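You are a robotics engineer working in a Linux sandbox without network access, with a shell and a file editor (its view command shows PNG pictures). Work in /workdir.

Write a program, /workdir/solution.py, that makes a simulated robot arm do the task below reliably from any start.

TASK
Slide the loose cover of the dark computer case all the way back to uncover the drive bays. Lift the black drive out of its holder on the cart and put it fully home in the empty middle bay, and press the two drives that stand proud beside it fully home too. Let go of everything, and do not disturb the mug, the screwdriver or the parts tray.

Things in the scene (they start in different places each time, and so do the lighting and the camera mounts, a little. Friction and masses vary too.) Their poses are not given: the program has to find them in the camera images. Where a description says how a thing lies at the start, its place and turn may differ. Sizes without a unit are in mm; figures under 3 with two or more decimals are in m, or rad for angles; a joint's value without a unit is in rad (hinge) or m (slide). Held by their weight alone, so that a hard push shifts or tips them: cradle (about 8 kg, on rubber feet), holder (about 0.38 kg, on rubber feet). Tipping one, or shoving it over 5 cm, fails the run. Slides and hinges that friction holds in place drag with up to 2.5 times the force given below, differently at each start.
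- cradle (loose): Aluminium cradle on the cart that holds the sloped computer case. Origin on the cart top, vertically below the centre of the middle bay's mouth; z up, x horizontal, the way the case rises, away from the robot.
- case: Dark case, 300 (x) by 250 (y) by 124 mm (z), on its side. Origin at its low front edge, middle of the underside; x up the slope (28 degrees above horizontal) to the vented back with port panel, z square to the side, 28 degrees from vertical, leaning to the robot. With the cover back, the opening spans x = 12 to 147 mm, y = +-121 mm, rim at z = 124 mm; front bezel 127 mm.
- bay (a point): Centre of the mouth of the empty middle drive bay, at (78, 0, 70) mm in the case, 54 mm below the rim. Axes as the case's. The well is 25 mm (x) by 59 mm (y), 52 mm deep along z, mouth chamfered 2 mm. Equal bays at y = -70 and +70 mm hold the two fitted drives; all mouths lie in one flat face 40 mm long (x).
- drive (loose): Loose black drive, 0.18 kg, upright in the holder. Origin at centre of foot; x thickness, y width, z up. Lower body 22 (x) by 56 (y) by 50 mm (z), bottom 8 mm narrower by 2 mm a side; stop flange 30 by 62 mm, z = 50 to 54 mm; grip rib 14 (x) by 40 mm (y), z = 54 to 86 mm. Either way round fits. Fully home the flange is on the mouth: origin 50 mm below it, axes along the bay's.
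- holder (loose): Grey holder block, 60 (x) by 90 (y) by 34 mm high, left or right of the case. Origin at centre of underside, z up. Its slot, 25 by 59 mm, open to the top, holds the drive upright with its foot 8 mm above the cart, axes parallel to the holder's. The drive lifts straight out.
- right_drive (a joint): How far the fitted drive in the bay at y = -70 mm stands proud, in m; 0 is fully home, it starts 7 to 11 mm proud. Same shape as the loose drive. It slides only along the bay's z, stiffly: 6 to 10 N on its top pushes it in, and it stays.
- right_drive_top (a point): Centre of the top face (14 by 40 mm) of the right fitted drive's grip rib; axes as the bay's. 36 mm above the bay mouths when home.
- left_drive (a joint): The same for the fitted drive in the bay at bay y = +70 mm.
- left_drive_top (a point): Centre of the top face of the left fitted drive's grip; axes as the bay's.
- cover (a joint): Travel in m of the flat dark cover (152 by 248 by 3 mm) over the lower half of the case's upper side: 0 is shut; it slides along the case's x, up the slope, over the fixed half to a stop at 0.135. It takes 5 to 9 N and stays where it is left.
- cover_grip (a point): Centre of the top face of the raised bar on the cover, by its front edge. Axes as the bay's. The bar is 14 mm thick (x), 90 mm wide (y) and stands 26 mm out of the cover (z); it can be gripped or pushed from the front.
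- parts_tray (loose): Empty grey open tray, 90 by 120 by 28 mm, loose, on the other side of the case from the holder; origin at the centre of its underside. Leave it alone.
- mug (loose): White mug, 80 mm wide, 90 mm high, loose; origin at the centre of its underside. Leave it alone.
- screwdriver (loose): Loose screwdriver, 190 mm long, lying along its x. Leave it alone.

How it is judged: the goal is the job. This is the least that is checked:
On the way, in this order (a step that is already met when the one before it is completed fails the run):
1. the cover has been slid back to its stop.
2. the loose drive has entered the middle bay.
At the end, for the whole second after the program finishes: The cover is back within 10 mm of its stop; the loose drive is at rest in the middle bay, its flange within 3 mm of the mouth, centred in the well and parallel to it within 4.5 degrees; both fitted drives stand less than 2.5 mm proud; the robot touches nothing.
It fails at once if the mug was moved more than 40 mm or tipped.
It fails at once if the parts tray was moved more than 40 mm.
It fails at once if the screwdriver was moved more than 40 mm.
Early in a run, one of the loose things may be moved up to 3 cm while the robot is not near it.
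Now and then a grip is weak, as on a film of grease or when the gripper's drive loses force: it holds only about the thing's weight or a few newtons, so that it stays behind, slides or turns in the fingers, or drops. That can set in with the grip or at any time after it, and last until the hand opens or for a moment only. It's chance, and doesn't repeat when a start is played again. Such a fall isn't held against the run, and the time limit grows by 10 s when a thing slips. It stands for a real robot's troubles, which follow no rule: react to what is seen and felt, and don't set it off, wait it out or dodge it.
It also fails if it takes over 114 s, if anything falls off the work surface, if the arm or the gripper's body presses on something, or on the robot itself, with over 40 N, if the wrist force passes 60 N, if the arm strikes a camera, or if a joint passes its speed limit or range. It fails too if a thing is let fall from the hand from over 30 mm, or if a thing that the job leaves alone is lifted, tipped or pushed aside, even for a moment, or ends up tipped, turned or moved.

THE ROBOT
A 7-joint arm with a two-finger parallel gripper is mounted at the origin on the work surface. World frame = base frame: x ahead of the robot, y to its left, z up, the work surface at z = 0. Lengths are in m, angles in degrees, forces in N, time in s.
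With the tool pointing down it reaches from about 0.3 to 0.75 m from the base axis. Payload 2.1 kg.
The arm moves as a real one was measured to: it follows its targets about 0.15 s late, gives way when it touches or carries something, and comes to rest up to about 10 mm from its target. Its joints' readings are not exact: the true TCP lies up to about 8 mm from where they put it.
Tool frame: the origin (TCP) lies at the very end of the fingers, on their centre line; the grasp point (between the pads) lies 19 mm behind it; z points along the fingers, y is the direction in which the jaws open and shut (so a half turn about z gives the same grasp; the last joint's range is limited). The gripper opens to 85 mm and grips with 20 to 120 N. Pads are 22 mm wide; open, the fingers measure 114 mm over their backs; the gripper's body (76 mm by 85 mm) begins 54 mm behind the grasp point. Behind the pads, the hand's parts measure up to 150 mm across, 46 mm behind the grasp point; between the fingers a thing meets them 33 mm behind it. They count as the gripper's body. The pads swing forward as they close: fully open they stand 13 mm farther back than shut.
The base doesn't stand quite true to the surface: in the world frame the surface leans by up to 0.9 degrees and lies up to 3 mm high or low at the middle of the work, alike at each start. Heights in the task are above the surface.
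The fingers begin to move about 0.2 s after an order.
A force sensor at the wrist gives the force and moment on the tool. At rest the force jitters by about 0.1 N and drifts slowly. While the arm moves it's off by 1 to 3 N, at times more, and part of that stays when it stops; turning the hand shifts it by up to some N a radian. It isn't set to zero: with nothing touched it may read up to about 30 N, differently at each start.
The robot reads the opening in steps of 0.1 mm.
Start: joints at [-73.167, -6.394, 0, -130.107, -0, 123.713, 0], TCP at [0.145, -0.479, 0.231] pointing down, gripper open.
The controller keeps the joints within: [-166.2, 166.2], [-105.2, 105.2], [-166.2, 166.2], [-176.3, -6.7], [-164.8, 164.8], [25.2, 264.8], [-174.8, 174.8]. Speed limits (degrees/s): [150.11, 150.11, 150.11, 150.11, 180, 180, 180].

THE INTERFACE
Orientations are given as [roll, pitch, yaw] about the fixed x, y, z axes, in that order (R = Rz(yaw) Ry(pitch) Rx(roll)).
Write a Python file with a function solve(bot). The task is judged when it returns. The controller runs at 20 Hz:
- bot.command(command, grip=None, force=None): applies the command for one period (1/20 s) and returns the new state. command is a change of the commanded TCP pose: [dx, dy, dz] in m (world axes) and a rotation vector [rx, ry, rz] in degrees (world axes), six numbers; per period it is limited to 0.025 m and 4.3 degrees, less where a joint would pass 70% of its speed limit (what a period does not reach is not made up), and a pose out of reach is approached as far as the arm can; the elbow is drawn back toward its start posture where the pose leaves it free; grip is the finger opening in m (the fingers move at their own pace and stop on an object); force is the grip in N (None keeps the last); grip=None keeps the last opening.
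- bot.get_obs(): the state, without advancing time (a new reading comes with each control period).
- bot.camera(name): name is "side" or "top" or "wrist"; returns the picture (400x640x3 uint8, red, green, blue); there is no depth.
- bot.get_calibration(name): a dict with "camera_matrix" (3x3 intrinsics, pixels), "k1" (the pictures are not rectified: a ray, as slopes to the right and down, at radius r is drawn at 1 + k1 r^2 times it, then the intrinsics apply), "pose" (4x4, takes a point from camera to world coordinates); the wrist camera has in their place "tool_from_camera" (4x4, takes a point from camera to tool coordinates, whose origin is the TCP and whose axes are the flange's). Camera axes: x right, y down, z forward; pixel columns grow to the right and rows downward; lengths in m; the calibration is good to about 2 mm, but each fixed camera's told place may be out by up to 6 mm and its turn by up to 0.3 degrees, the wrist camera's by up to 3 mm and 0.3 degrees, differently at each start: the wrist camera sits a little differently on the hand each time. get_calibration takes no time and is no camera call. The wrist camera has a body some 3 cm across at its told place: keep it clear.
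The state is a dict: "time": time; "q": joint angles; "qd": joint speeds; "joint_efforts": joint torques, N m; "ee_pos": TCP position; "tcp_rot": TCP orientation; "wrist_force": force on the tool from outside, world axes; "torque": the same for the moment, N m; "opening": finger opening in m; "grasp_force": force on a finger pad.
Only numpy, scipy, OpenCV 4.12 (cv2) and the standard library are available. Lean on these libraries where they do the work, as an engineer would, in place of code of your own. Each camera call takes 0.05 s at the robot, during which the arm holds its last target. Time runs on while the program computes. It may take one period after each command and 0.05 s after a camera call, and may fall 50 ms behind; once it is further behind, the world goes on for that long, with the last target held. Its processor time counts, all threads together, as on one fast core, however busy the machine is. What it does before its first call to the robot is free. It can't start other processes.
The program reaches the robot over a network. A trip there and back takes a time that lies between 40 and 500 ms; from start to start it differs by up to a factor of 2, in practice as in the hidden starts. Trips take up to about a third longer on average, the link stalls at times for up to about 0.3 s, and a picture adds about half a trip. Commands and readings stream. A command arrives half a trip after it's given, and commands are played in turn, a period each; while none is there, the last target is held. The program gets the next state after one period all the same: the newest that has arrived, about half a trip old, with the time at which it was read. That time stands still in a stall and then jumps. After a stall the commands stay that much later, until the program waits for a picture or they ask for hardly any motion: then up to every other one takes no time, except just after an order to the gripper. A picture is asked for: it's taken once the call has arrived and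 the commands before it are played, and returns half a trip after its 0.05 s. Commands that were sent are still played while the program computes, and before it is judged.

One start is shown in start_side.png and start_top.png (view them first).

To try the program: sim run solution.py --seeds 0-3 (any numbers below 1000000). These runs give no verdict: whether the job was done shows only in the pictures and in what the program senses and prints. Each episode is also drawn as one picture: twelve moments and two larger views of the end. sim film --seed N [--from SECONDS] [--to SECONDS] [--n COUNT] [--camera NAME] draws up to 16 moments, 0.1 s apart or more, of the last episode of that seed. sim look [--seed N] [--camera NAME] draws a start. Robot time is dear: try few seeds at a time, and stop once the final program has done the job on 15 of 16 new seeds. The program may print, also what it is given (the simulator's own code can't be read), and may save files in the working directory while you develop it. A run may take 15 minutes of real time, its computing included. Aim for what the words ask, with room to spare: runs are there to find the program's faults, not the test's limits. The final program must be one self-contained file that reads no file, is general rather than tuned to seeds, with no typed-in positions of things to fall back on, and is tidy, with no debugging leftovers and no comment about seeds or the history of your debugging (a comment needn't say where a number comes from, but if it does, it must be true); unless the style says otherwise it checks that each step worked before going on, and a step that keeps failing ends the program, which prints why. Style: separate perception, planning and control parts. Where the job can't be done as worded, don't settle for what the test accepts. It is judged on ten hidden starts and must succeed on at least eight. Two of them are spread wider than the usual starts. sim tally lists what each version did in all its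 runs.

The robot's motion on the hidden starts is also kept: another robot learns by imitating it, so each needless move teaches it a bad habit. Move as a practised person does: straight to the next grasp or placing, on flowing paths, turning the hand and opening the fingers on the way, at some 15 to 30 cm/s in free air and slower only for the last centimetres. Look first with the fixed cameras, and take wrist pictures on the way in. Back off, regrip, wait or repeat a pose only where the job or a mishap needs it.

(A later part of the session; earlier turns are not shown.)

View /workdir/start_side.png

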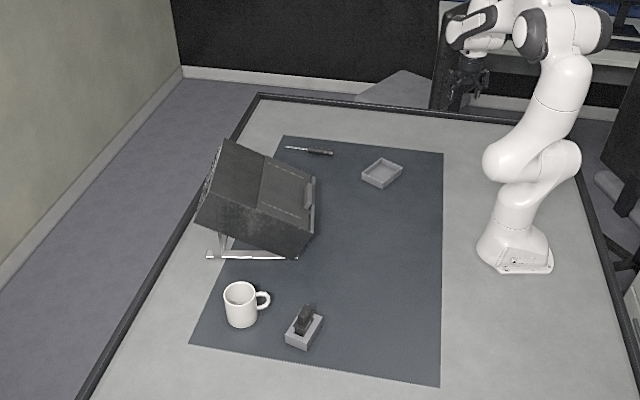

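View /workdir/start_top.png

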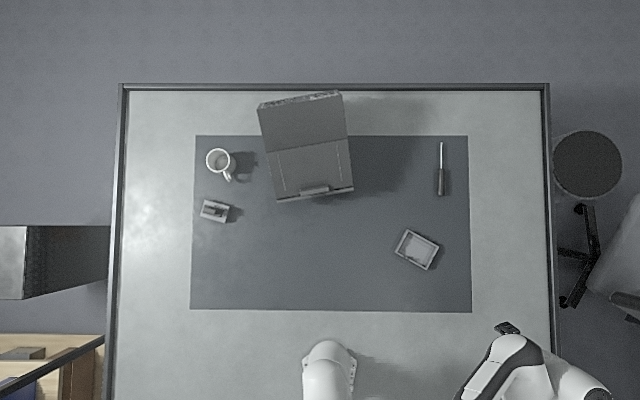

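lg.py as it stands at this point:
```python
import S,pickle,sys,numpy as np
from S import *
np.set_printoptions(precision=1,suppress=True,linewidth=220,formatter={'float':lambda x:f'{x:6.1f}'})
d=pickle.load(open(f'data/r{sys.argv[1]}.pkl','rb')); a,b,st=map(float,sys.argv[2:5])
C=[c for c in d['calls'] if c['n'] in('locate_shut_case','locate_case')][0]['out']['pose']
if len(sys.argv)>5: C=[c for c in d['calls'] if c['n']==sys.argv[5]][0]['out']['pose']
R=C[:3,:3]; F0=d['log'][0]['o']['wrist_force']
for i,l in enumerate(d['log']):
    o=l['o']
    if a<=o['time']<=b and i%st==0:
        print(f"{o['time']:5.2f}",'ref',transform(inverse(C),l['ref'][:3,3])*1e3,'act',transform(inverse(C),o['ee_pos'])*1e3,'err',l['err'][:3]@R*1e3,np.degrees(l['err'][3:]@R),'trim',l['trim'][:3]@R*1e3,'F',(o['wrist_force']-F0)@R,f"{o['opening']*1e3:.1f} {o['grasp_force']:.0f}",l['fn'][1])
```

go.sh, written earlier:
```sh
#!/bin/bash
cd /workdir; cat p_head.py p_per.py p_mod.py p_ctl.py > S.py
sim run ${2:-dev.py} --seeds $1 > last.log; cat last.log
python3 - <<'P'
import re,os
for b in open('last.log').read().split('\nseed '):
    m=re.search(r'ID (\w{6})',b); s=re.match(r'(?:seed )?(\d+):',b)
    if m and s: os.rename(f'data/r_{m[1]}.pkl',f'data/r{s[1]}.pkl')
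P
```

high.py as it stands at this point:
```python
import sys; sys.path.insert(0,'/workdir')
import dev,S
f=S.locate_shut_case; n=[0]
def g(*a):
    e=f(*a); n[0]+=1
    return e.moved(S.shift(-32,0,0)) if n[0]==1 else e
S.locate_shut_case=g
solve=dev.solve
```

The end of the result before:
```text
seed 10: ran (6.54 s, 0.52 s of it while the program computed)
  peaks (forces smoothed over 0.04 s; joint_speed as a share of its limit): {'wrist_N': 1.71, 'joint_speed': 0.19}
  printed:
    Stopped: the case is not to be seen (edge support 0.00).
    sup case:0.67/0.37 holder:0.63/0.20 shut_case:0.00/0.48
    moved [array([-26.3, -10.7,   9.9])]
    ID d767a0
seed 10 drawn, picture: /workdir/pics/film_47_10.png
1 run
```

```bash
cd /workdir; sed -i 's/    return e.moved(S.shift(-32,0,0)) if n\[0\]==1 else e/    if n[0]==1: e.pose=S.shift(-34,0,0)@e.pose\n    return e/' high.py; ./go.sh 10 high.py; cp data/r10.pkl data/r909.pkl; cp data/keep_r10.pkl data/r10.pkl; python3 lg.py 909 4 18 4 | cut -c1-190
```

```text
seed 10: ran (37.88 s, 0.75 s of it while the program computed)
  peaks (forces smoothed over 0.04 s; joint_speed as a share of its limit): {'wrist_N': 29.16, 'joint_speed': 0.33}
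  printed:
    Cover: no stop felt.
    Cover: stop felt -0.7 mm short of its end.
    Left drive: stop felt -0.1 mm short of its end.
    Right drive: stop felt -1.5 mm short of its end.
    Loose drive: stop felt -1.6 mm short of its end.
    Seen at the end: cover at 140 mm; drives -0.7, -2.3, -0.3 mm from home.
    Done: the cover is back and all three drives are home.
    sup case:0.67/0.35 holder:0.63/0.28 shut_case:0.77/0.36 shut_case:0.82/0.37 open_case:0.71/0.25 holder:0.73/0.26 held_drive:0.83/0.26 open_case:0.83/0.22 open_case:0.74/0.29 bay_drive:0.70/0.02
    moved [array([-29. , -11.1,   9.7]), array([ 42.2, -22.8,   1.6]), array([-0.7,  4.2,  1.8]), array([ 5. , -8.6, 10.5]), array([ 1.1, -0.7, -1. ]), array([ 0.3,  0.6, -0.3])]
    ID d767a0
seed 10 drawn, picture: /workdir/pics/film_48_10.png
1 run
 4.12 ref [  56.6   11.2  193.8] act [  55.9   11.4  194.2] err [   1.4   -0.0   -0.3] [   0.1   -0.3    0.5] trim [   0.7   -0.2    0.3] F [   0.5   -0.6   -0.3] 0.0 0 follow
 4.31 ref [  41.4    9.3  191.1] act [  55.9   11.4  194.1] err [   0.7   -0.2   -0.3] [   0.1   -0.3    0.5] trim [   0.9   -0.2    0.2] F [   0.4   -0.7   -0.2] 0.0 0 follow
 4.52 ref [   7.3    5.1  185.2] act [  55.5   11.2  193.9] err [  -0.0   -0.1   -0.5] [   0.1   -0.3    0.4] trim [   0.9   -0.3    0.2] F [   0.4   -0.9    0.2] 0.0 0 follow
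 4.71 ref [ -22.5    1.2  176.3] act [  47.1   11.3  190.8] err [   0.0   -1.0    0.9] [  -0.3   -0.0    0.5] trim [   0.9   -0.3    0.2] F [   1.4   -0.8   -0.7] 0.0 0 follow
 4.80 ref [ -25.0    0.0  157.4] act [  34.9    9.9  188.1] err [   0.0   -1.4    1.9] [  -0.5   -0.1    0.6] trim [   0.9   -0.4    0.4] F [   1.4   -0.7    0.0] 0.0 0 push
 5.09 ref [  -8.8   -0.0  143.5] act [ -16.3    3.4  178.3] err [  -0.2   -1.5    1.7] [  -0.5   -0.4    0.6] trim [   0.9   -0.5    0.4] F [  -1.3   -1.3   -1.3] 0.0 0 push
 5.32 ref [  16.1    0.0  142.0] act [ -20.6    2.1  177.3] err [   0.0   -1.0   -0.3] [  -0.2    0.3    0.3] trim [   0.9   -0.6    0.4] F [   1.5   -0.8    0.4] 0.0 0 push
 5.52 ref [  42.1    0.0  142.0] act [ -24.6    0.6  164.3] err [  -2.0   -0.6    0.9] [  -0.1    0.1   -0.1] trim [   0.8   -0.7    0.5] F [  -0.2   -0.3    0.1] 0.0 0 push
 5.72 ref [  68.1    0.0  142.0] act [ -14.8    0.5  146.3] err [  -2.0   -0.4   -0.5] [  -0.2    0.0   -0.1] trim [   0.7   -0.7    0.5] F [  -0.2   -0.7   -0.7] 0.0 0 push
 5.92 ref [  94.1    0.0  142.0] act [  12.6   -0.1  139.7] err [  -0.2   -0.1    1.4] [  -0.1   -0.4   -0.3] trim [   0.7   -0.7    0.5] F [   0.6   -0.2   -0.1] 0.0 0 push
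 6.12 ref [ 118.1    0.0  142.0] act [  39.4   -0.7  141.0] err [   0.0    0.4    1.6] [   0.0   -0.0   -0.3] trim [   0.7   -0.7    0.7] F [  -0.2   -1.0   -0.4] 0.0 0 push
 6.28 ref [ 130.7    0.0  142.0] act [  60.3   -1.6  141.9] err [   0.2    1.4    0.2] [   0.0    0.1   -0.3] trim [   0.7   -0.6    0.7] F [   0.3   -1.7   -0.6] 0.0 0 push
 6.48 ref [ 135.3    0.0  142.0] act [  86.2    0.1  141.7] err [   0.1    0.1    0.3] [  -0.3    0.3   -0.2] trim [   0.7   -0.5    0.8] F [   0.3   -0.9   -0.1] 0.0 0 push
 6.72 ref [ 139.3    0.0  142.0] act [ 115.4    1.2  141.8] err [  -0.2   -1.2    0.2] [  -0.4    0.4   -0.2] trim [   0.7   -0.6    0.8] F [   1.1   -0.7    0.2] 0.0 0 push
 6.90 ref [ 143.3    0.0  142.0] act [ 129.6    0.9  141.8] err [   0.0   -1.0    0.2] [  -0.4    0.5   -0.1] trim [   0.6   -0.8    0.8] F [   0.6   -0.8    0.1] 0.0 0 push
 7.11 ref [ 147.3    0.0  142.0] act [ 134.8    0.7  141.4] err [   0.1   -0.7    0.6] [  -0.3    0.4   -0.1] trim [   0.6   -0.9    0.9] F [   0.1   -0.7   -0.5] 0.0 0 push
 7.32 ref [ 151.3    0.0  142.0] act [ 138.7    0.5  141.9] err [   0.0   -0.6    0.3] [  -0.2    0.3   -0.1] trim [   0.6   -1.0    1.0] F [   0.4   -0.7   -0.0] 0.0 0 push
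 7.50 ref [ 155.3    0.0  142.0] act [ 142.4    0.2  142.0] err [  -0.1   -0.2   -0.0] [  -0.1    0.3   -0.1] trim [   0.7   -1.1    1.0] F [   0.3   -0.5    0.1] 0.0 0 push
 7.70 ref [ 158.2    0.0  142.0] act [ 146.3    0.0  142.0] err [   0.0   -0.0    0.0] [  -0.1    0.2   -0.1] trim [   0.7   -1.1    1.0] F [   0.4   -0.8   -0.1] 0.0 0 unload
 7.92 ref [ 152.3    0.0  142.0] act [ 150.7   -0.1  142.0] err [  -0.0    0.0   -0.0] [  -0.0    0.1   -0.1] trim [   0.7   -1.1    1.0] F [   0.3   -1.1    0.0] 0.0 0 unload
 8.12 ref [ 136.6    0.0  146.8] act [ 154.7   -0.2  142.1] err [  -0.0    0.1   -0.1] [   0.0    0.1   -0.1] trim [   0.7   -1.1    1.0] F [   0.1   -0.3    0.0] 0.0 0 follow
 8.31 ref [ 129.5   -0.0  170.9] act [ 157.8   -0.2  142.1] err [   0.1    0.2   -0.1] [   0.1    0.1   -0.0] trim [   0.7   -1.1    1.0] F [   0.3   -0.7    0.3] 0.0 0 follow
 8.51 ref [ 103.6   -0.0  196.6] act [ 154.1   -0.5  141.2] err [  -0.1    0.4    0.4] [   0.1   -0.0   -0.0] trim [   0.7   -1.1    1.0] F [   1.3   -1.1   -0.5] 0.0 0 follow
 8.72 ref [  54.6   -0.0  210.9] act [ 137.2   -0.8  142.6] err [   0.4    0.6    1.7] [   0.1   -0.5    0.0] trim [   0.7   -1.0    1.1] F [  -0.3   -0.5   -0.9] 0.0 0 settle
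 8.92 ref [  38.2   -0.0  214.9] act [ 129.8   -2.1  161.8] err [   2.0    1.6    0.4] [   0.4   -0.7   -0.0] trim [   0.8   -0.9    1.2] F [  -0.7   -0.3   -1.4] 0.0 0 settle
 9.10 ref [  38.0    0.0  215.0] act [ 119.2   -3.1  191.2] err [  -1.8    3.0   -1.2] [   0.8    0.7   -0.2] trim [   0.9   -0.8    1.2] F [   2.3   -0.7    0.6] 0.0 0 settle
 9.32 ref [  38.0    0.0  215.0] act [  64.5   -3.7  210.2] err [  -0.3    3.6   -2.4] [   1.0    0.5   -0.2] trim [   0.9   -0.8    1.2] F [  -1.6   -1.3   -1.3] 0.0 0 settle
 9.51 ref [  38.0    0.0  215.0] act [  37.2   -3.3  216.0] err [   0.0    3.5   -0.6] [   1.0   -0.2   -0.2] trim [   0.9   -0.8    1.2] F [  -0.8   -0.9   -0.0] 0.0 0 settle
10.40 ref [  37.7   -0.2  214.4] act [  36.1   -2.6  216.7] err [   1.9    2.6   -1.7] [   0.9   -0.1   -0.2] trim [   0.9   -0.7    1.1] F [   0.4   -0.6   -0.1] 0.0 0 follow
10.59 ref [  30.6   -3.2  202.4] act [  36.1   -2.7  216.7] err [   1.9    2.6   -1.8] [   0.9   -0.1   -0.2] trim [   1.2   -0.3    0.9] F [   0.4   -0.6   -0.2] 0.0 0 follow
10.80 ref [  15.3  -10.0  175.7] act [  36.1   -2.7  216.7] err [   1.8    2.6   -1.8] [   0.9   -0.1   -0.2] trim [   1.5    0.1    0.6] F [   0.4   -0.6    0.1] 0.0 0 follow
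11.02 ref [   9.6  -14.5  149.0] act [  33.6   -4.8  208.3] err [   0.5    2.9   -1.0] [   0.8    0.0   -0.2] trim [   1.7    0.5    0.4] F [   0.7   -0.0   -0.3] 0.0 0 follow
11.12 ref [  19.9  -15.2  128.4] act [  26.4   -7.5  195.8] err [   0.1    2.4   -0.2] [   0.4    0.0    0.1] trim [   1.7    0.7    0.3] F [   1.3   -0.8    0.5] 0.0 0 push
11.42 ref [  41.6  -15.4  122.3] act [   8.4  -13.4  154.1] err [   0.6    0.1   -0.6] [   0.0   -0.3    0.3] trim [   1.7    0.7    0.3] F [  -0.3   -0.7   -0.1] 0.0 0 push
11.61 ref [  67.5  -15.5  122.6] act [  11.0  -14.1  141.6] err [   1.5   -0.9    0.5] [  -0.2   -0.7    0.4] trim [   1.8    0.7    0.3] F [   0.6   -0.7    0.1] 0.0 0 push
11.78 ref [  93.5  -15.6  123.0] act [  19.8  -15.4  132.4] err [  -2.1    0.0   -1.5] [  -0.2   -0.5    0.4] trim [   1.7    0.6    0.3] F [   0.0   -0.0    0.4] 0.0 0 push
12.02 ref [ 119.5  -15.7  123.3] act [  44.0  -15.9  120.9] err [   0.1    0.7   -0.1] [  -0.4   -0.5    0.2] trim [   1.6    0.7    0.1] F [  -6.4   -1.6    3.9] 0.0 5 push
12.21 ref [ 145.5  -15.8  123.7] act [  57.3  -16.0  121.6] err [   0.2    0.5    0.8] [  -0.5   -1.6    0.2] trim [   1.7    0.7    0.2] F [  -6.7   -2.3    1.0] 0.0 4 push
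12.40 ref [ 169.7  -15.9  124.0] act [  81.2  -16.0  122.0] err [   0.4    0.5    0.8] [  -0.5   -1.6    0.1] trim [   1.7    0.7    0.2] F [  -7.1   -1.9    0.4] 0.0 3 push
12.62 ref [ 182.9  -15.9  124.2] act [ 109.5  -16.1  122.4] err [  -0.2    0.5    0.8] [  -0.4   -1.5    0.1] trim [   1.7    0.7    0.2] F [  -7.2   -1.8   -0.1] 0.0 3 push
12.82 ref [ 187.7  -16.0  124.3] act [ 135.3  -16.2  122.8] err [   0.2    0.4    0.7] [  -0.4   -1.4    0.0] trim [   1.7    0.7    0.2] F [  -6.4   -1.6   -0.6] 0.0 3 push
12.96 ref [ 191.7  -16.0  124.3] act [ 152.9  -16.2  123.0] err [  -0.1    0.3    0.8] [  -0.4   -1.4   -0.0] trim [   1.7    0.7    0.2] F [  -5.7   -1.7   -0.2] 0.0 3 push
13.19 ref [ 195.7  -16.0  124.4] act [ 171.3  -16.2  123.2] err [   5.4    0.3    0.9] [  -0.4   -1.2   -0.0] trim [   1.7    0.7    0.2] F [  -6.1   -1.2    0.1] 0.0 3 push
13.38 ref [ 199.7  -16.0  124.5] act [ 174.4  -16.3  123.4] err [  10.1    0.3    0.9] [  -0.4   -1.5   -0.0] trim [   1.7    0.7    0.2] F [  -7.9   -1.2    0.3] 0.0 4 push
13.62 ref [ 203.7  -16.0  124.5] act [ 174.5  -16.3  123.6] err [  14.2    0.3    0.8] [  -0.3   -2.0    0.0] trim [   1.7    0.7    0.2] F [ -10.3   -1.2    0.2] 0.0 5 push
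13.78 ref [ 200.1  -16.0  124.5] act [ 174.6  -16.3  123.7] err [  18.1    0.3    0.7] [  -0.3   -2.5    0.0] trim [   1.7    0.7    0.2] F [ -12.0   -1.3    0.1] 0.0 6 unload
14.01 ref [ 181.5  -15.8  124.2] act [ 174.7  -16.4  123.9] err [  22.0    0.4    0.6] [  -0.3   -3.0    0.0] trim [   1.7    0.7    0.2] F [ -14.5   -1.4    0.2] 0.0 7 follow
14.22 ref [ 158.9   -7.5  126.5] act [ 174.7  -16.5  124.0] err [   6.8    0.6    0.3] [  -0.3   -3.5    0.0] trim [   1.7    0.7    0.2] F [ -15.5   -1.3    0.5] 0.0 7 follow
14.42 ref [ 141.8   19.4  134.7] act [ 174.2  -16.4  123.8] err [   1.1    1.1    0.4] [  -0.3   -3.6    0.0] trim [   1.7    0.7    0.2] F [ -10.2   -1.6    2.2] 0.0 5 follow
14.60 ref [ 128.4   46.2  142.9] act [ 173.4  -16.2  123.1] err [   1.0    1.3    1.0] [  -0.2   -1.9   -0.1] trim [   1.7    0.8    0.3] F [   0.9   -1.0   -0.5] 0.0 0 settle
14.81 ref [ 124.2   54.5  145.5] act [ 159.2   -7.6  123.0] err [   0.1    0.1    2.8] [   0.0    0.3   -0.1] trim [   1.7    0.9    0.4] F [  -0.5   -1.2   -1.5] 0.0 0 settle
15.01 ref [ 124.2   54.6  145.5] act [ 141.7   22.8  130.3] err [  -0.5   -0.8    5.0] [  -0.1    0.3   -0.1] trim [   1.8    0.8    0.7] F [   0.3   -1.0   -0.9] 0.0 0 settle
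15.21 ref [ 124.2   54.6  145.5] act [ 126.9   53.8  140.9] err [  -1.2   -2.7    4.0] [  -0.5   -0.6    0.1] trim [   1.8    0.8    0.7] F [  -0.7    0.8    0.2] 0.0 0 settle
15.41 ref [ 124.2   54.6  145.5] act [ 122.3   59.2  144.8] err [   1.8   -4.8    1.0] [  -0.7   -0.3    0.4] trim [   1.8    0.8    0.7] F [   0.2   -0.7   -0.1] 0.0 0 settle
16.19 ref [ 122.3   55.3  141.3] act [ 122.4   57.6  144.8] err [   1.8   -3.0    0.8] [  -0.6   -0.3    0.6] trim [   2.0    0.4    0.8] F [   0.4   -0.8   -0.4] 0.0 0 follow
16.38 ref [ 117.6   57.1  124.7] act [ 122.5   57.6  144.8] err [   1.0   -2.7   -1.0] [  -0.6   -0.3    0.6] trim [   2.2   -0.0    0.7] F [   0.3   -0.8   -0.4] 0.0 0 follow
16.56 ref [ 116.8   57.3  108.8] act [ 123.4   57.2  144.1] err [   0.0   -2.3   -0.5] [  -0.5   -0.0    0.3] trim [   2.3   -0.4    0.6] F [   0.8   -0.6    0.4] 0.0 0 push
16.79 ref [ 117.0   57.2   98.4] act [ 118.2   57.2  128.7] err [  -0.2   -0.7   -0.3] [   0.1    0.1   -0.1] trim [   2.2   -0.6    0.6] F [   1.1    0.3    0.2] 0.0 0 push
17.00 ref [ 117.0   57.2   92.1] act [ 115.3   57.0  109.0] err [   1.6    0.2   -0.2] [   0.3   -0.1   -0.3] trim [   2.3   -0.6    0.5] F [   0.2   -0.7   -0.9] 0.0 0 push
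17.15 ref [ 117.1   57.2   87.0] act [ 116.5   57.0  100.5] err [   0.6    0.4   -0.0] [   0.2   -0.1   -0.3] trim [   2.5   -0.6    0.5] F [   0.3   -0.7    0.1] 0.0 0 push
17.40 ref [ 117.2   57.1   82.0] act [ 116.6   56.9   98.7] err [   0.2    0.3   -0.1] [   0.2   -0.1   -0.3] trim [   2.5   -0.6    0.5] F [  -1.8   -0.7    9.5] -0.0 4 push
17.57 ref [ 117.2   57.1   77.0] act [ 116.6   56.9   97.0] err [   0.4    0.3   -1.1] [   0.2   -0.1   -0.3] trim [   2.5   -0.6    0.5] F [  -1.1   -0.1    9.4] -0.0 5 push
17.80 ref [ 117.3   57.0   72.0] act [ 116.6   57.0   91.3] err [   0.4    0.2   -2.2] [   0.2    0.1   -0.3] trim [   2.5   -0.6    0.5] F [  -1.2    0.4    9.6] -0.0 5 push
17.98 ref [ 117.3   57.0   68.4] act [ 116.9   57.0   89.8] err [   0.2    0.1   -4.0] [   0.2    0.1   -0.3] trim [   2.5   -0.6    0.5] F [  -5.7    0.4   22.4] -0.0 11 unload
```

```bash
cd /workdir; cat p_head.py p_per.py p_mod.py p_plan.py p_ctl.py p_task.py > solution.py; awk 'length>104{print FILENAME": "FNR": "length}' solution.py; sed -n '/^# Control/,$p' solution.py
```

```text
# Control
# =============================================================================

class Friction:
    """Predicts how far joint friction and damping will hold the compliant arm back."""

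    # Modified Denavit-Hartenberg rows: link length, link twist, joint offset.
    LINKS = ((0, 0, 0.333), (0, -90, 0), (0, 90, 0.316), (0.0825, 90, 0),
             (-0.0825, -90, 0.384), (0, 90, 0), (0.088, 90, 0.107))
    # Joint and flange springs and dampers of the arm's servo, in SI units.
    JOINT_STIFFNESS = np.diag([40, 30, 50, 25, 35, 25, 10])
    FLANGE_STIFFNESS = np.diag([750, 750, 750, 15, 15, 15])
    JOINT_DAMPING = np.diag([4.5, 6.7, 5.6, 5.6, 3.4, 2.2, 1.1])
    FLANGE_DAMPING = np.diag([35, 35, 35, 2, 2, 2])
    TORQUES = np.array([0.95, 1.2, 0.6, 0.8, 0.85, 0.8, 0.4])       # dry friction, N m
    LAG = 0.12          # s; a plain delay keeps the hand on its path and is left alone
    SHARE = 0.8         # of the friction is made up for, so that the arm does not overshoot
    REVERSAL = 0.003    # joint travel over which the friction torque builds up

    def __init__(self):
        self.direction = np.zeros(7)
        self.compliance = np.zeros((3, 3))

    def lead(self, state, move):
        """The offset to add to the target while the TCP makes `move` in this period."""
        frames = [np.eye(4)]
        for (length, twist, offset), angle in zip(self.LINKS, state["q"]):
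            frames.append(frames[-1] @ pose(length * X, np.radians(twist) * X)
                          @ pose(offset * Z, np.radians(angle) * Z))
        axes, origins = np.array(frames)[1:, :3, 2], np.array(frames)[1:, :3, 3]
        tcp, flange = (np.hstack([np.cross(axes, point - origins), axes]).T
                       for point in (state["ee_pos"], origins[-1]))
        drift = np.radians(state["qd"]) * PERIOD
        travel = drift + np.linalg.pinv(tcp) @ (move - tcp @ drift)
        self.direction = np.clip(self.direction + travel / self.REVERSAL, -1, 1)
        stiffness = self.JOINT_STIFFNESS + flange.T @ self.FLANGE_STIFFNESS @ flange
        self.compliance = tcp[:3] @ np.linalg.solve(stiffness, tcp[:3].T)
        damping = self.JOINT_DAMPING + flange.T @ self.FLANGE_DAMPING @ flange
        velocity = np.linalg.pinv(tcp) @ move / PERIOD
        torques = self.SHARE * self.TORQUES * self.direction + damping @ velocity
        return tcp @ (np.linalg.solve(stiffness, torques) - self.LAG * velocity)


class Arm:
    """Streams smoothed targets to the robot and trims away the error that remains."""

    SMOOTHING = np.hanning(12)[1:-1] / np.hanning(12).sum()
    TRIM_GAIN = 0.8
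    TRIM_LIMIT = np.r_[[12 * MM] * 3, [np.radians(3)] * 3]

    def __init__(self, bot):
        self.bot = bot
        self.states = deque([bot.get_obs()], 6)
        # The planned pose; smoothed; with the trim added; and as last commanded, with the lead added.
        self.target = self.reference = self.aim = self.sent = self.pose
        self.targets = deque([self.target] * len(self.SMOOTHING), len(self.SMOOTHING))
        self.trail = deque([self.target] * 15, 15)
        self.trim = np.zeros(6)
        self.error = np.zeros(6)
        self.friction = Friction()
        self.finger_order = (None, None)
        self.trim_pause = 0     # periods for which a released contact still shows in the readings
        self.guard = None       # called every period; it breaks off a move by raising

    @property
    def state(self):
        return self.states[-1]

    @property
    def pose(self):
        rotation = Rotation.from_euler("xyz", self.state["tcp_rot"], degrees=True)
        return pose(self.state["ee_pos"], rotation.as_rotvec())

    @property
    def opening(self):
        return self.state["opening"] / MM

    def rate(self, key, periods):
        """How fast a reading has changed over the last periods."""
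        old = self.states[max(-len(self.states), -1 - periods)]
        elapsed = max(self.state["time"] - old["time"], PERIOD)
        return (np.asarray(self.state[key]) - old[key]) / elapsed

    def set_fingers(self, opening, force=None):
        """Order an opening (mm); the fingers move while the arm goes on."""
        self.finger_order = (opening * MM, force)

    def step(self, target, free=True):
        """One control period toward the target; the trim adapts only in free air."""
        self.target = target
        self.targets.append(target)
        self.reference = np.tensordot(self.SMOOTHING, np.array(self.targets), 1)
        self.reference[:3, :3] = Rotation.from_matrix(self.reference[:3, :3]).as_matrix()
        self.trail.append(self.reference)
        aim = displaced(self.reference, self.trim)
        wanted = displaced(aim, self.friction.lead(self.state, difference(aim, self.aim)))
        move = difference(wanted, self.sent)
        move /= max(1, np.linalg.norm(move[:3]) / 0.024, np.linalg.norm(move[3:]) / np.radians(4.2))
        self.aim, self.sent = aim, displaced(self.sent, move)
        state = self.bot.command(np.r_[move[:3], np.degrees(move[3:])], *self.finger_order)
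        self.finger_order = (None, None)
        if state["time"] > self.state["time"]:
            self.states.append(state)
            self._track(free)
        if self.guard:
            self.guard()

    def _track(self, free):
        """Measure the error against the nearest of the recent targets, whatever the link's delay."""
        trail = np.array(self.trail)[:-3]
        shares = np.linspace(0, 1, 8)[:, None, None]
        trail = (trail[:-1, None] + shares * np.diff(trail, axis=0)[:, None]).reshape(-1, 4, 4)
        actual = self.pose
        gaps = (((trail - actual)[:, :3] * (0.1, 0.1, 0.1, 1)) ** 2).sum((1, 2))
        self.error = difference(trail[gaps.argmin()], actual)
        self.trim_pause = max(self.trim_pause - 1, 0)
        if free and not self.trim_pause:
            travelled = np.linalg.norm(trail[-1, :3, 3] - trail[0, :3, 3])
            change = self.TRIM_GAIN / (1 + (travelled / 0.08) ** 2) * PERIOD * self.error
            self.trim = np.clip(self.trim + change, -self.TRIM_LIMIT, self.TRIM_LIMIT)

    def follow(self, route):
        """Pass through (pose, speed) waypoints without stopping."""
        for goal, speed in route:
            for target in line(self.target, goal, speed):
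                self.step(target)

    def settle(self, speed=0.02):
        """Let the arm finish its move, until it is seen to be slower than `speed`."""
        for i in range(40):
            finishing = i < len(self.SMOOTHING)
            if not finishing and np.linalg.norm(self.rate("ee_pos", 2)) < speed:
                break
            self.step(self.target, free=finishing)

    def hold(self, seconds, until=lambda: False, free=True):
        """Keep the target until the condition holds or the time is up."""
        for _ in range(round(seconds / PERIOD)):
            if until():
                break
            self.step(self.target, free)

    def line_up(self, axis, tolerance):
        """Wait, if need be, until the error across the axis is within the tolerance (mm)."""
        self.hold(2.5, lambda: np.linalg.norm(np.cross(self.error[:3], axis)) < tolerance * MM)

    def halt(self):
        """Drop the part of the move that the smoothing still holds back."""
        self.target = self.reference
        self.targets.extend([self.target] * len(self.SMOOTHING))

    def push(self, direction, end, speeds, max_force, min_slide=0, near=6):
        """Push toward the pose `end` until a stop is felt; returns how far short of it (mm) that was.

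        A stop is the hand standing still within `near` mm of the end, under more force than it
        took to slide, after at least `min_slide` mm of sliding; or else any lasting force above
        `max_force`. If the hand passes the end without a stop, the result is infinite.
        Readings come late, so the change from the faster of the two speeds to the slower one
        is timed by the target and by how far the arm gives under the sliding force.
        """
        unloaded = np.median([state["wrist_force"] for state in self.states], 0)
        touched_at, sliding_forces = None, []
        while True:
            short = (end[:3, 3] - self.state["ee_pos"]) @ direction / MM
            load = unloaded - np.median([state["wrist_force"] for state in self.states][-3:], 0)
            force = load @ direction
            moving = self.rate("ee_pos", 2) @ direction > 0.006
            if force < 3:
                touched_at = None
            elif touched_at is None:
                touched_at = short
            elif moving:
                sliding_forces.append(force)
            drag = np.median(sliding_forces or [0])
            give = drag * direction @ self.friction.compliance @ direction
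            to_go = (end[:3, 3] - self.target[:3, 3]) @ direction + give

            slid = touched_at is not None and touched_at - short >= min_slide
            stopped = slid and short < near and not moving and force > drag + 2.5
            blocked = force > max_force or np.linalg.norm(np.cross(load, direction)) > 30
            missed = short < (-10 if touched_at is None else -30) or to_go < -80 * MM
            if stopped or blocked or missed:
                self.halt()
                return short if stopped or blocked else np.inf
            speed = np.clip((to_go - 3 * MM) / 0.12, speeds[1], speeds[0])
            speed = np.interp(force / max_force, (0.55, 0.9), (speed, 0.012))
            self.step(pose(direction * speed * PERIOD) @ self.target, free=touched_at is None)

    def unload(self, direction, clearance):
        """Draw back from a push until the hand is `clearance` mm off the thing."""
        depth = (self.target[:3, 3] - self.state["ee_pos"]) @ direction + clearance * MM
        for target in line(self.target, pose(-direction * max(depth, 0)) @ self.target, 0.12):
            self.step(target, free=False)
        self.trim_pause = 10

    def fixed_view(self, name):
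        """Take a picture with a fixed camera."""
        calibration = self.bot.get_calibration(name)
        return View(self.bot.camera(name), calibration, calibration["pose"])

    def wrist_view(self):
        """Come to rest and take a wrist picture."""
        self.settle()
        image = self.bot.camera("wrist")
        self.states.append(self.bot.get_obs())
        self.trail.extend([self.reference] * len(self.trail))
        calibration = self.bot.get_calibration("wrist")
        hand = Estimate(hand_model(self.state["opening"]), self.pose)
        return View(image, calibration, self.pose @ calibration["tool_from_camera"], [hand])


# =============================================================================
# The job
# =============================================================================

TRIES = 3
GRIP_FORCE = 70
PICK_OPENING, RELEASE_OPENING = 66, 56
MAX_PROUD = {RIGHT: 2, MIDDLE: 3, LEFT: 2}      # mm; a drive seen higher is pressed again
MAX_SWING = 12          # degrees; a drive turned farther in the fingers is gripped anew


class DriveLost(Exception):
    """The drive has left the fingers."""


class GripWeak(Exception):
    """The fingers have lost their force before the drive was lifted clear."""


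def seen(estimate, name):
    """The estimate, if the picture bears it out."""
    if estimate.support < SEEN:
        raise StepFailed(f"the {name} is not to be seen (edge support {estimate.support:.2f})")
    return estimate


def report(name, short):
    """Print how a push ended."""
    outcome = f"stop felt {short:+.1f} mm short of its end" if short < np.inf else "no stop felt"
    print(f"{name}: {outcome}.")


class Job:
    """The steps of the task, with the latest estimates of the case and the holder."""

    def __init__(self, bot):
        self.arm = Arm(bot)
        self.case = self.holder = None

    def run(self):
        self.survey()
        # The drive farther from the holder goes first, so that the hand ends on the holder's side.
        bays = (RIGHT, LEFT) if side_of(self.case.pose, self.holder.pose) > 0 else (LEFT, RIGHT)
        self.open_cover(bays[0])
        for bay in bays:
            self.press_home(bay)
        self.fit_drive()
        self.finish()

    # ---- Looking ------------------------------------------------------------

    def survey(self):
        """Find the case and the holder with the fixed cameras."""
        for _ in range(TRIES):
            top, side = self.arm.fixed_view("top"), self.arm.fixed_view("side")
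            self.case = find_case(top, side)
            top.obstacles = side.obstacles = [self.case]
            self.holder = find_holder(top, side, self.case.pose)
            if min(self.case.support, self.holder.support) >= SEEN:
                return
        raise StepFailed("the fixed cameras do not show the case and the holder")

    def open_case_in(self, view, proud=0):
        """The open case in a wrist picture, its fitted drives expected `proud` mm out."""
        joints = np.array([COVER_TRAVEL, proud, proud]) * MM
        return locate_open_case(view, Estimate(OPEN_CASE, self.case.pose, joints))

    def look_from_above(self, bay):
        """Update the open case from a wrist picture taken above a bay, and return the picture."""
        self.arm.follow([(bay_view(self.case.pose, bay), BRISK)])
        view = self.arm.wrist_view()
        self.case = seen(self.open_case_in(view), "open case")
        return view

    def look_at_held_drive(self):
        """A wrist picture with the held drive as an obstacle, and the hand in that drive's frame."""
        view = self.arm.wrist_view()
        hand = self.arm.pose
        drive = seen(locate_held_drive(view, hand @ inverse(GRASP)), "held drive")
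        view.obstacles.append(drive)
        return view, inverse(drive.pose) @ hand

    # ---- The cover and the fitted drives ------------------------------------

    def open_cover(self, first_bay):
        """Push the cover's bar from the front with closed fingers until the stop is felt."""
        arm = self.arm
        arm.set_fingers(0, GRIP_FORCE)
        for attempt in range(TRIES):
            if self.case.model is SHUT_CASE:
                arm.follow(route_to_case(arm.target, self.case.pose))
                max_cover = COVER_TRAVEL if attempt else 35
                self.case = seen(locate_shut_case(arm.wrist_view(), self.case, max_cover), "case")
            case = self.case.pose
            arm.follow(route_to_bar(case, self.case.joints[COVER] / MM))
            short = arm.push(case[:3, 0], pushing_pose(case, COVER_TRAVEL), (0.13, 0.02), 28,
                             min_slide=10, near=30)
            arm.unload(case[:3, 0], 15)
            report("Cover", short)
            if short > 30:
                arm.follow([(pose(50 * MM * case[:3, 2]) @ arm.target, BRISK)])
                continue
            arm.follow([(bay_view(case, first_bay), BRISK)])
            opened = self.open_case_in(arm.wrist_view(), proud=9)
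            if opened.support >= SEEN:
                self.case = opened
                if abs(short) < 5 or opened.joints[COVER] / MM > COVER_TRAVEL - 3:
                    return
        raise StepFailed("the cover does not go back to its stop")

    def press_home(self, bay, proud=11):
        """Press on the rib of a drive that stands at most `proud` mm out, until it is felt to stop."""
        arm = self.arm
        for attempt in range(TRIES):
            if attempt:
                self.look_from_above(bay)
            case = self.case.pose
            arm.follow([(pressing_pose(case, bay, proud + 29), BRISK),
                        (pressing_pose(case, bay, proud + 5), SLOW)])
            short = arm.push(-case[:3, 2], pressing_pose(case, bay, 0), (0.045, 0.025), 31,
                             min_slide=0 if bay == MIDDLE else 4)
            arm.unload(-case[:3, 2], 40)
            report(f"{BAY_NAMES[bay].capitalize()} drive", short)
            if -7 < short < 5.5:
                return
        raise StepFailed(f"the {BAY_NAMES[bay]} drive does not go home")

    # ---- The loose drive ----------------------------------------------------

    def fit_drive(self):
        """Take the loose drive to its bay; after a slip, take it again from where it is."""
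        self.arm.set_fingers(PICK_OPENING)
        self.arm.follow(route_out_of_case(self.case.pose, self.holder.pose))
        in_case = False
        for _ in range(TRIES + 1):
            try:
                if in_case:
                    drive, in_bay = self.find_slipped_drive()
                    if in_bay:
                        return self.press_home(MIDDLE, max(self.height_above_home(drive), 0) + 3)
                    self.take_from_pocket(drive.pose)
                else:
                    self.take_from_holder()
                if self.insert():
                    return
                in_case = False
            except DriveLost:
                print("The drive has slipped out of the fingers.")
                self.arm.guard = None
                self.arm.halt()
                in_case = abs(transform(inverse(self.case.pose), self.arm.pose[:3, 3])[1]) < 125 * MM
        raise StepFailed("the drive keeps slipping")

    def watch_grip(self):
        """The fingers close past the rib's width only if the drive has left them."""
        if self.arm.opening < 34:
            raise DriveLost

    def height_above_home(self, drive):
        return transform(inverse(self.case.pose), drive.pose[:3, 3])[2] / MM - HOME_Z

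    def take_from_holder(self):
        arm = self.arm
        arm.set_fingers(PICK_OPENING)
        arm.follow([(holder_view(self.holder.pose), BRISK)])
        view = arm.wrist_view()
        self.holder = seen(locate_holder(view, self.holder), "holder")
        holder = self.holder.pose
        if not holds_drive(view, holder):
            raise StepFailed("the drive is not in its holder")
        self.take(holder @ shift(z=SLOT_FLOOR), route_from_holder(self.case.pose, holder))

    def find_slipped_drive(self):
        """The drive that slipped over the case, and whether it went into its bay."""
        self.arm.follow([(pose(30 * MM * self.case.pose[:3, 2]) @ self.arm.target, BRISK)])
        view = self.look_from_above(MIDDLE)
        in_bay = locate_bay_drive(view, self.case.pose)
        drive = best([in_bay, locate_fallen_drive(view, self.case.pose)])
        if drive.support < 2 * SEEN:
            raise StepFailed("the drive has fallen where it cannot be gripped")
        return drive, drive is in_bay

    def take_from_pocket(self, drive):
        arm = self.arm
        drive = clear_of_bezel(self.case.pose, drive)
        arm.set_fingers(RELEASE_OPENING)
        arm.follow(route_to_grasp(drive)[:1])
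        arm.hold(1.5, lambda: arm.opening > RELEASE_OPENING - 3)
        self.take(drive, route_from_pocket(self.case.pose, drive))

    def take(self, drive, route):
        """Grip the drive and carry it along the route; a grip felt to be weak is renewed at once."""
        arm = self.arm
        approach = route_to_grasp(drive)

        def watch_lift():
            self.watch_grip()
            lifted = np.linalg.norm(difference(arm.reference, drive @ GRASP)[:3])
            if arm.state["grasp_force"] < GRIP_FORCE / 5 and lifted < 22 * MM:
                raise GripWeak

        arm.follow(approach)
        arm.hold(0.3)
        for _ in range(TRIES):
            arm.set_fingers(0, GRIP_FORCE)
            arm.hold(2, lambda: arm.opening < 41 and abs(arm.rate("opening", 1)) < 0.02, free=False)
            try:
                arm.guard = watch_lift
                arm.follow(route)
                arm.guard = self.watch_grip
                return
            except GripWeak:
                print("The grip is weak; gripping again.")
                arm.guard = None
                arm.halt()
                arm.follow(approach[-1:])
                arm.hold(0.3)
                arm.set_fingers(RELEASE_OPENING)
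                arm.hold(1.5, lambda: arm.opening > RELEASE_OPENING - 3, free=False)
        raise StepFailed("the fingers do not get a grip on the drive")

    def insert(self):
        """Put the held drive home; False if it had to go back to the holder for a new grip."""
        arm = self.arm
        for _ in range(TRIES):
            view, grasp = self.look_at_held_drive()
            if swing_angle(grasp) > MAX_SWING:
                print(f"The drive has turned {swing_angle(grasp):.0f} degrees in the fingers.")
                self.put_back(grasp)
                return False
            self.case = seen(self.open_case_in(view), "open case")
            case = self.case.pose
            arm.follow([(inserting_pose(case, 60, grasp), 0.07)])
            arm.line_up(case[:3, 2], 2.5)
            short = arm.push(-case[:3, 2], inserting_pose(case, 0, grasp), (0.055, 0.025), 16)
            report("Loose drive", short)
            if short < 5:
                self.release(case[:3, 2], RELEASE_OPENING)
                return True
            arm.unload(-case[:3, 2], 15)
            arm.follow([(above_bay(case, grasp), SLOW)])
        raise StepFailed("the drive does not go into the middle bay")

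    def put_back(self, grasp):
        """Stand a drive that has swung in the fingers in its holder again."""
        arm = self.arm
        arm.follow(route_back_to_holder(self.case.pose, self.holder.pose, grasp))
        for _ in range(TRIES):
            view, grasp = self.look_at_held_drive()
            holder = seen(locate_holder(view, Estimate(EMPTY_HOLDER, self.holder.pose)), "holder").pose
            arm.follow([(drive_at(holder, 0, 0, 44, grasp), 0.06)])
            arm.line_up(Z, 2)
            if arm.push(-Z, drive_at(holder, 0, 0, SLOT_FLOOR, grasp), (0.035, 0.02), 12) < 8:
                self.release(Z, PICK_OPENING)
                return
            arm.unload(-Z, 15)
            arm.follow([(drive_at(holder, 0, 0, 70, grasp), SLOW)])
        raise StepFailed("the drive does not go back into its holder")

    def release(self, up, opening):
        """Let go of the drive and draw the fingers off its rib."""
        arm = self.arm
        arm.guard = None
        arm.unload(-up, -3)
        arm.set_fingers(opening)
        arm.hold(1.5, lambda: arm.opening > 46, free=False)
        arm.follow([(pose(up * 40 * MM) @ arm.target, 0.12)])

    def finish(self):
        """Check the whole job from above the bays, and press any drive that still stands proud."""
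        for _ in range(TRIES):
            view = self.look_from_above(MIDDLE)
            drive = seen(locate_bay_drive(view, self.case.pose), "drive in the middle bay")
            cover, right, left = self.case.joints / MM
            heights = {RIGHT: right, MIDDLE: self.height_above_home(drive), LEFT: left}
            print(f"Seen at the end: cover at {cover:.0f} mm; drives",
                  ", ".join(f"{height:+.1f}" for height in heights.values()), "mm from home.")
            if cover < COVER_TRAVEL - 8:
                raise StepFailed("the cover is no longer at its stop")
            proud = [bay for bay, height in heights.items() if height > MAX_PROUD[bay]]
            if not proud:
                return
            self.arm.set_fingers(0)
            self.arm.hold(1.5, lambda: self.arm.opening < 20)
            for bay in proud:
                self.press_home(bay, heights[bay] + 3)
        raise StepFailed("a drive still stands proud")


def solve(bot):
    try:
        Job(bot).run()
        print("Done: the cover is back and all three drives are home.")
    except StepFailed as failure:
        print(f"Stopped: {failure}.")
```

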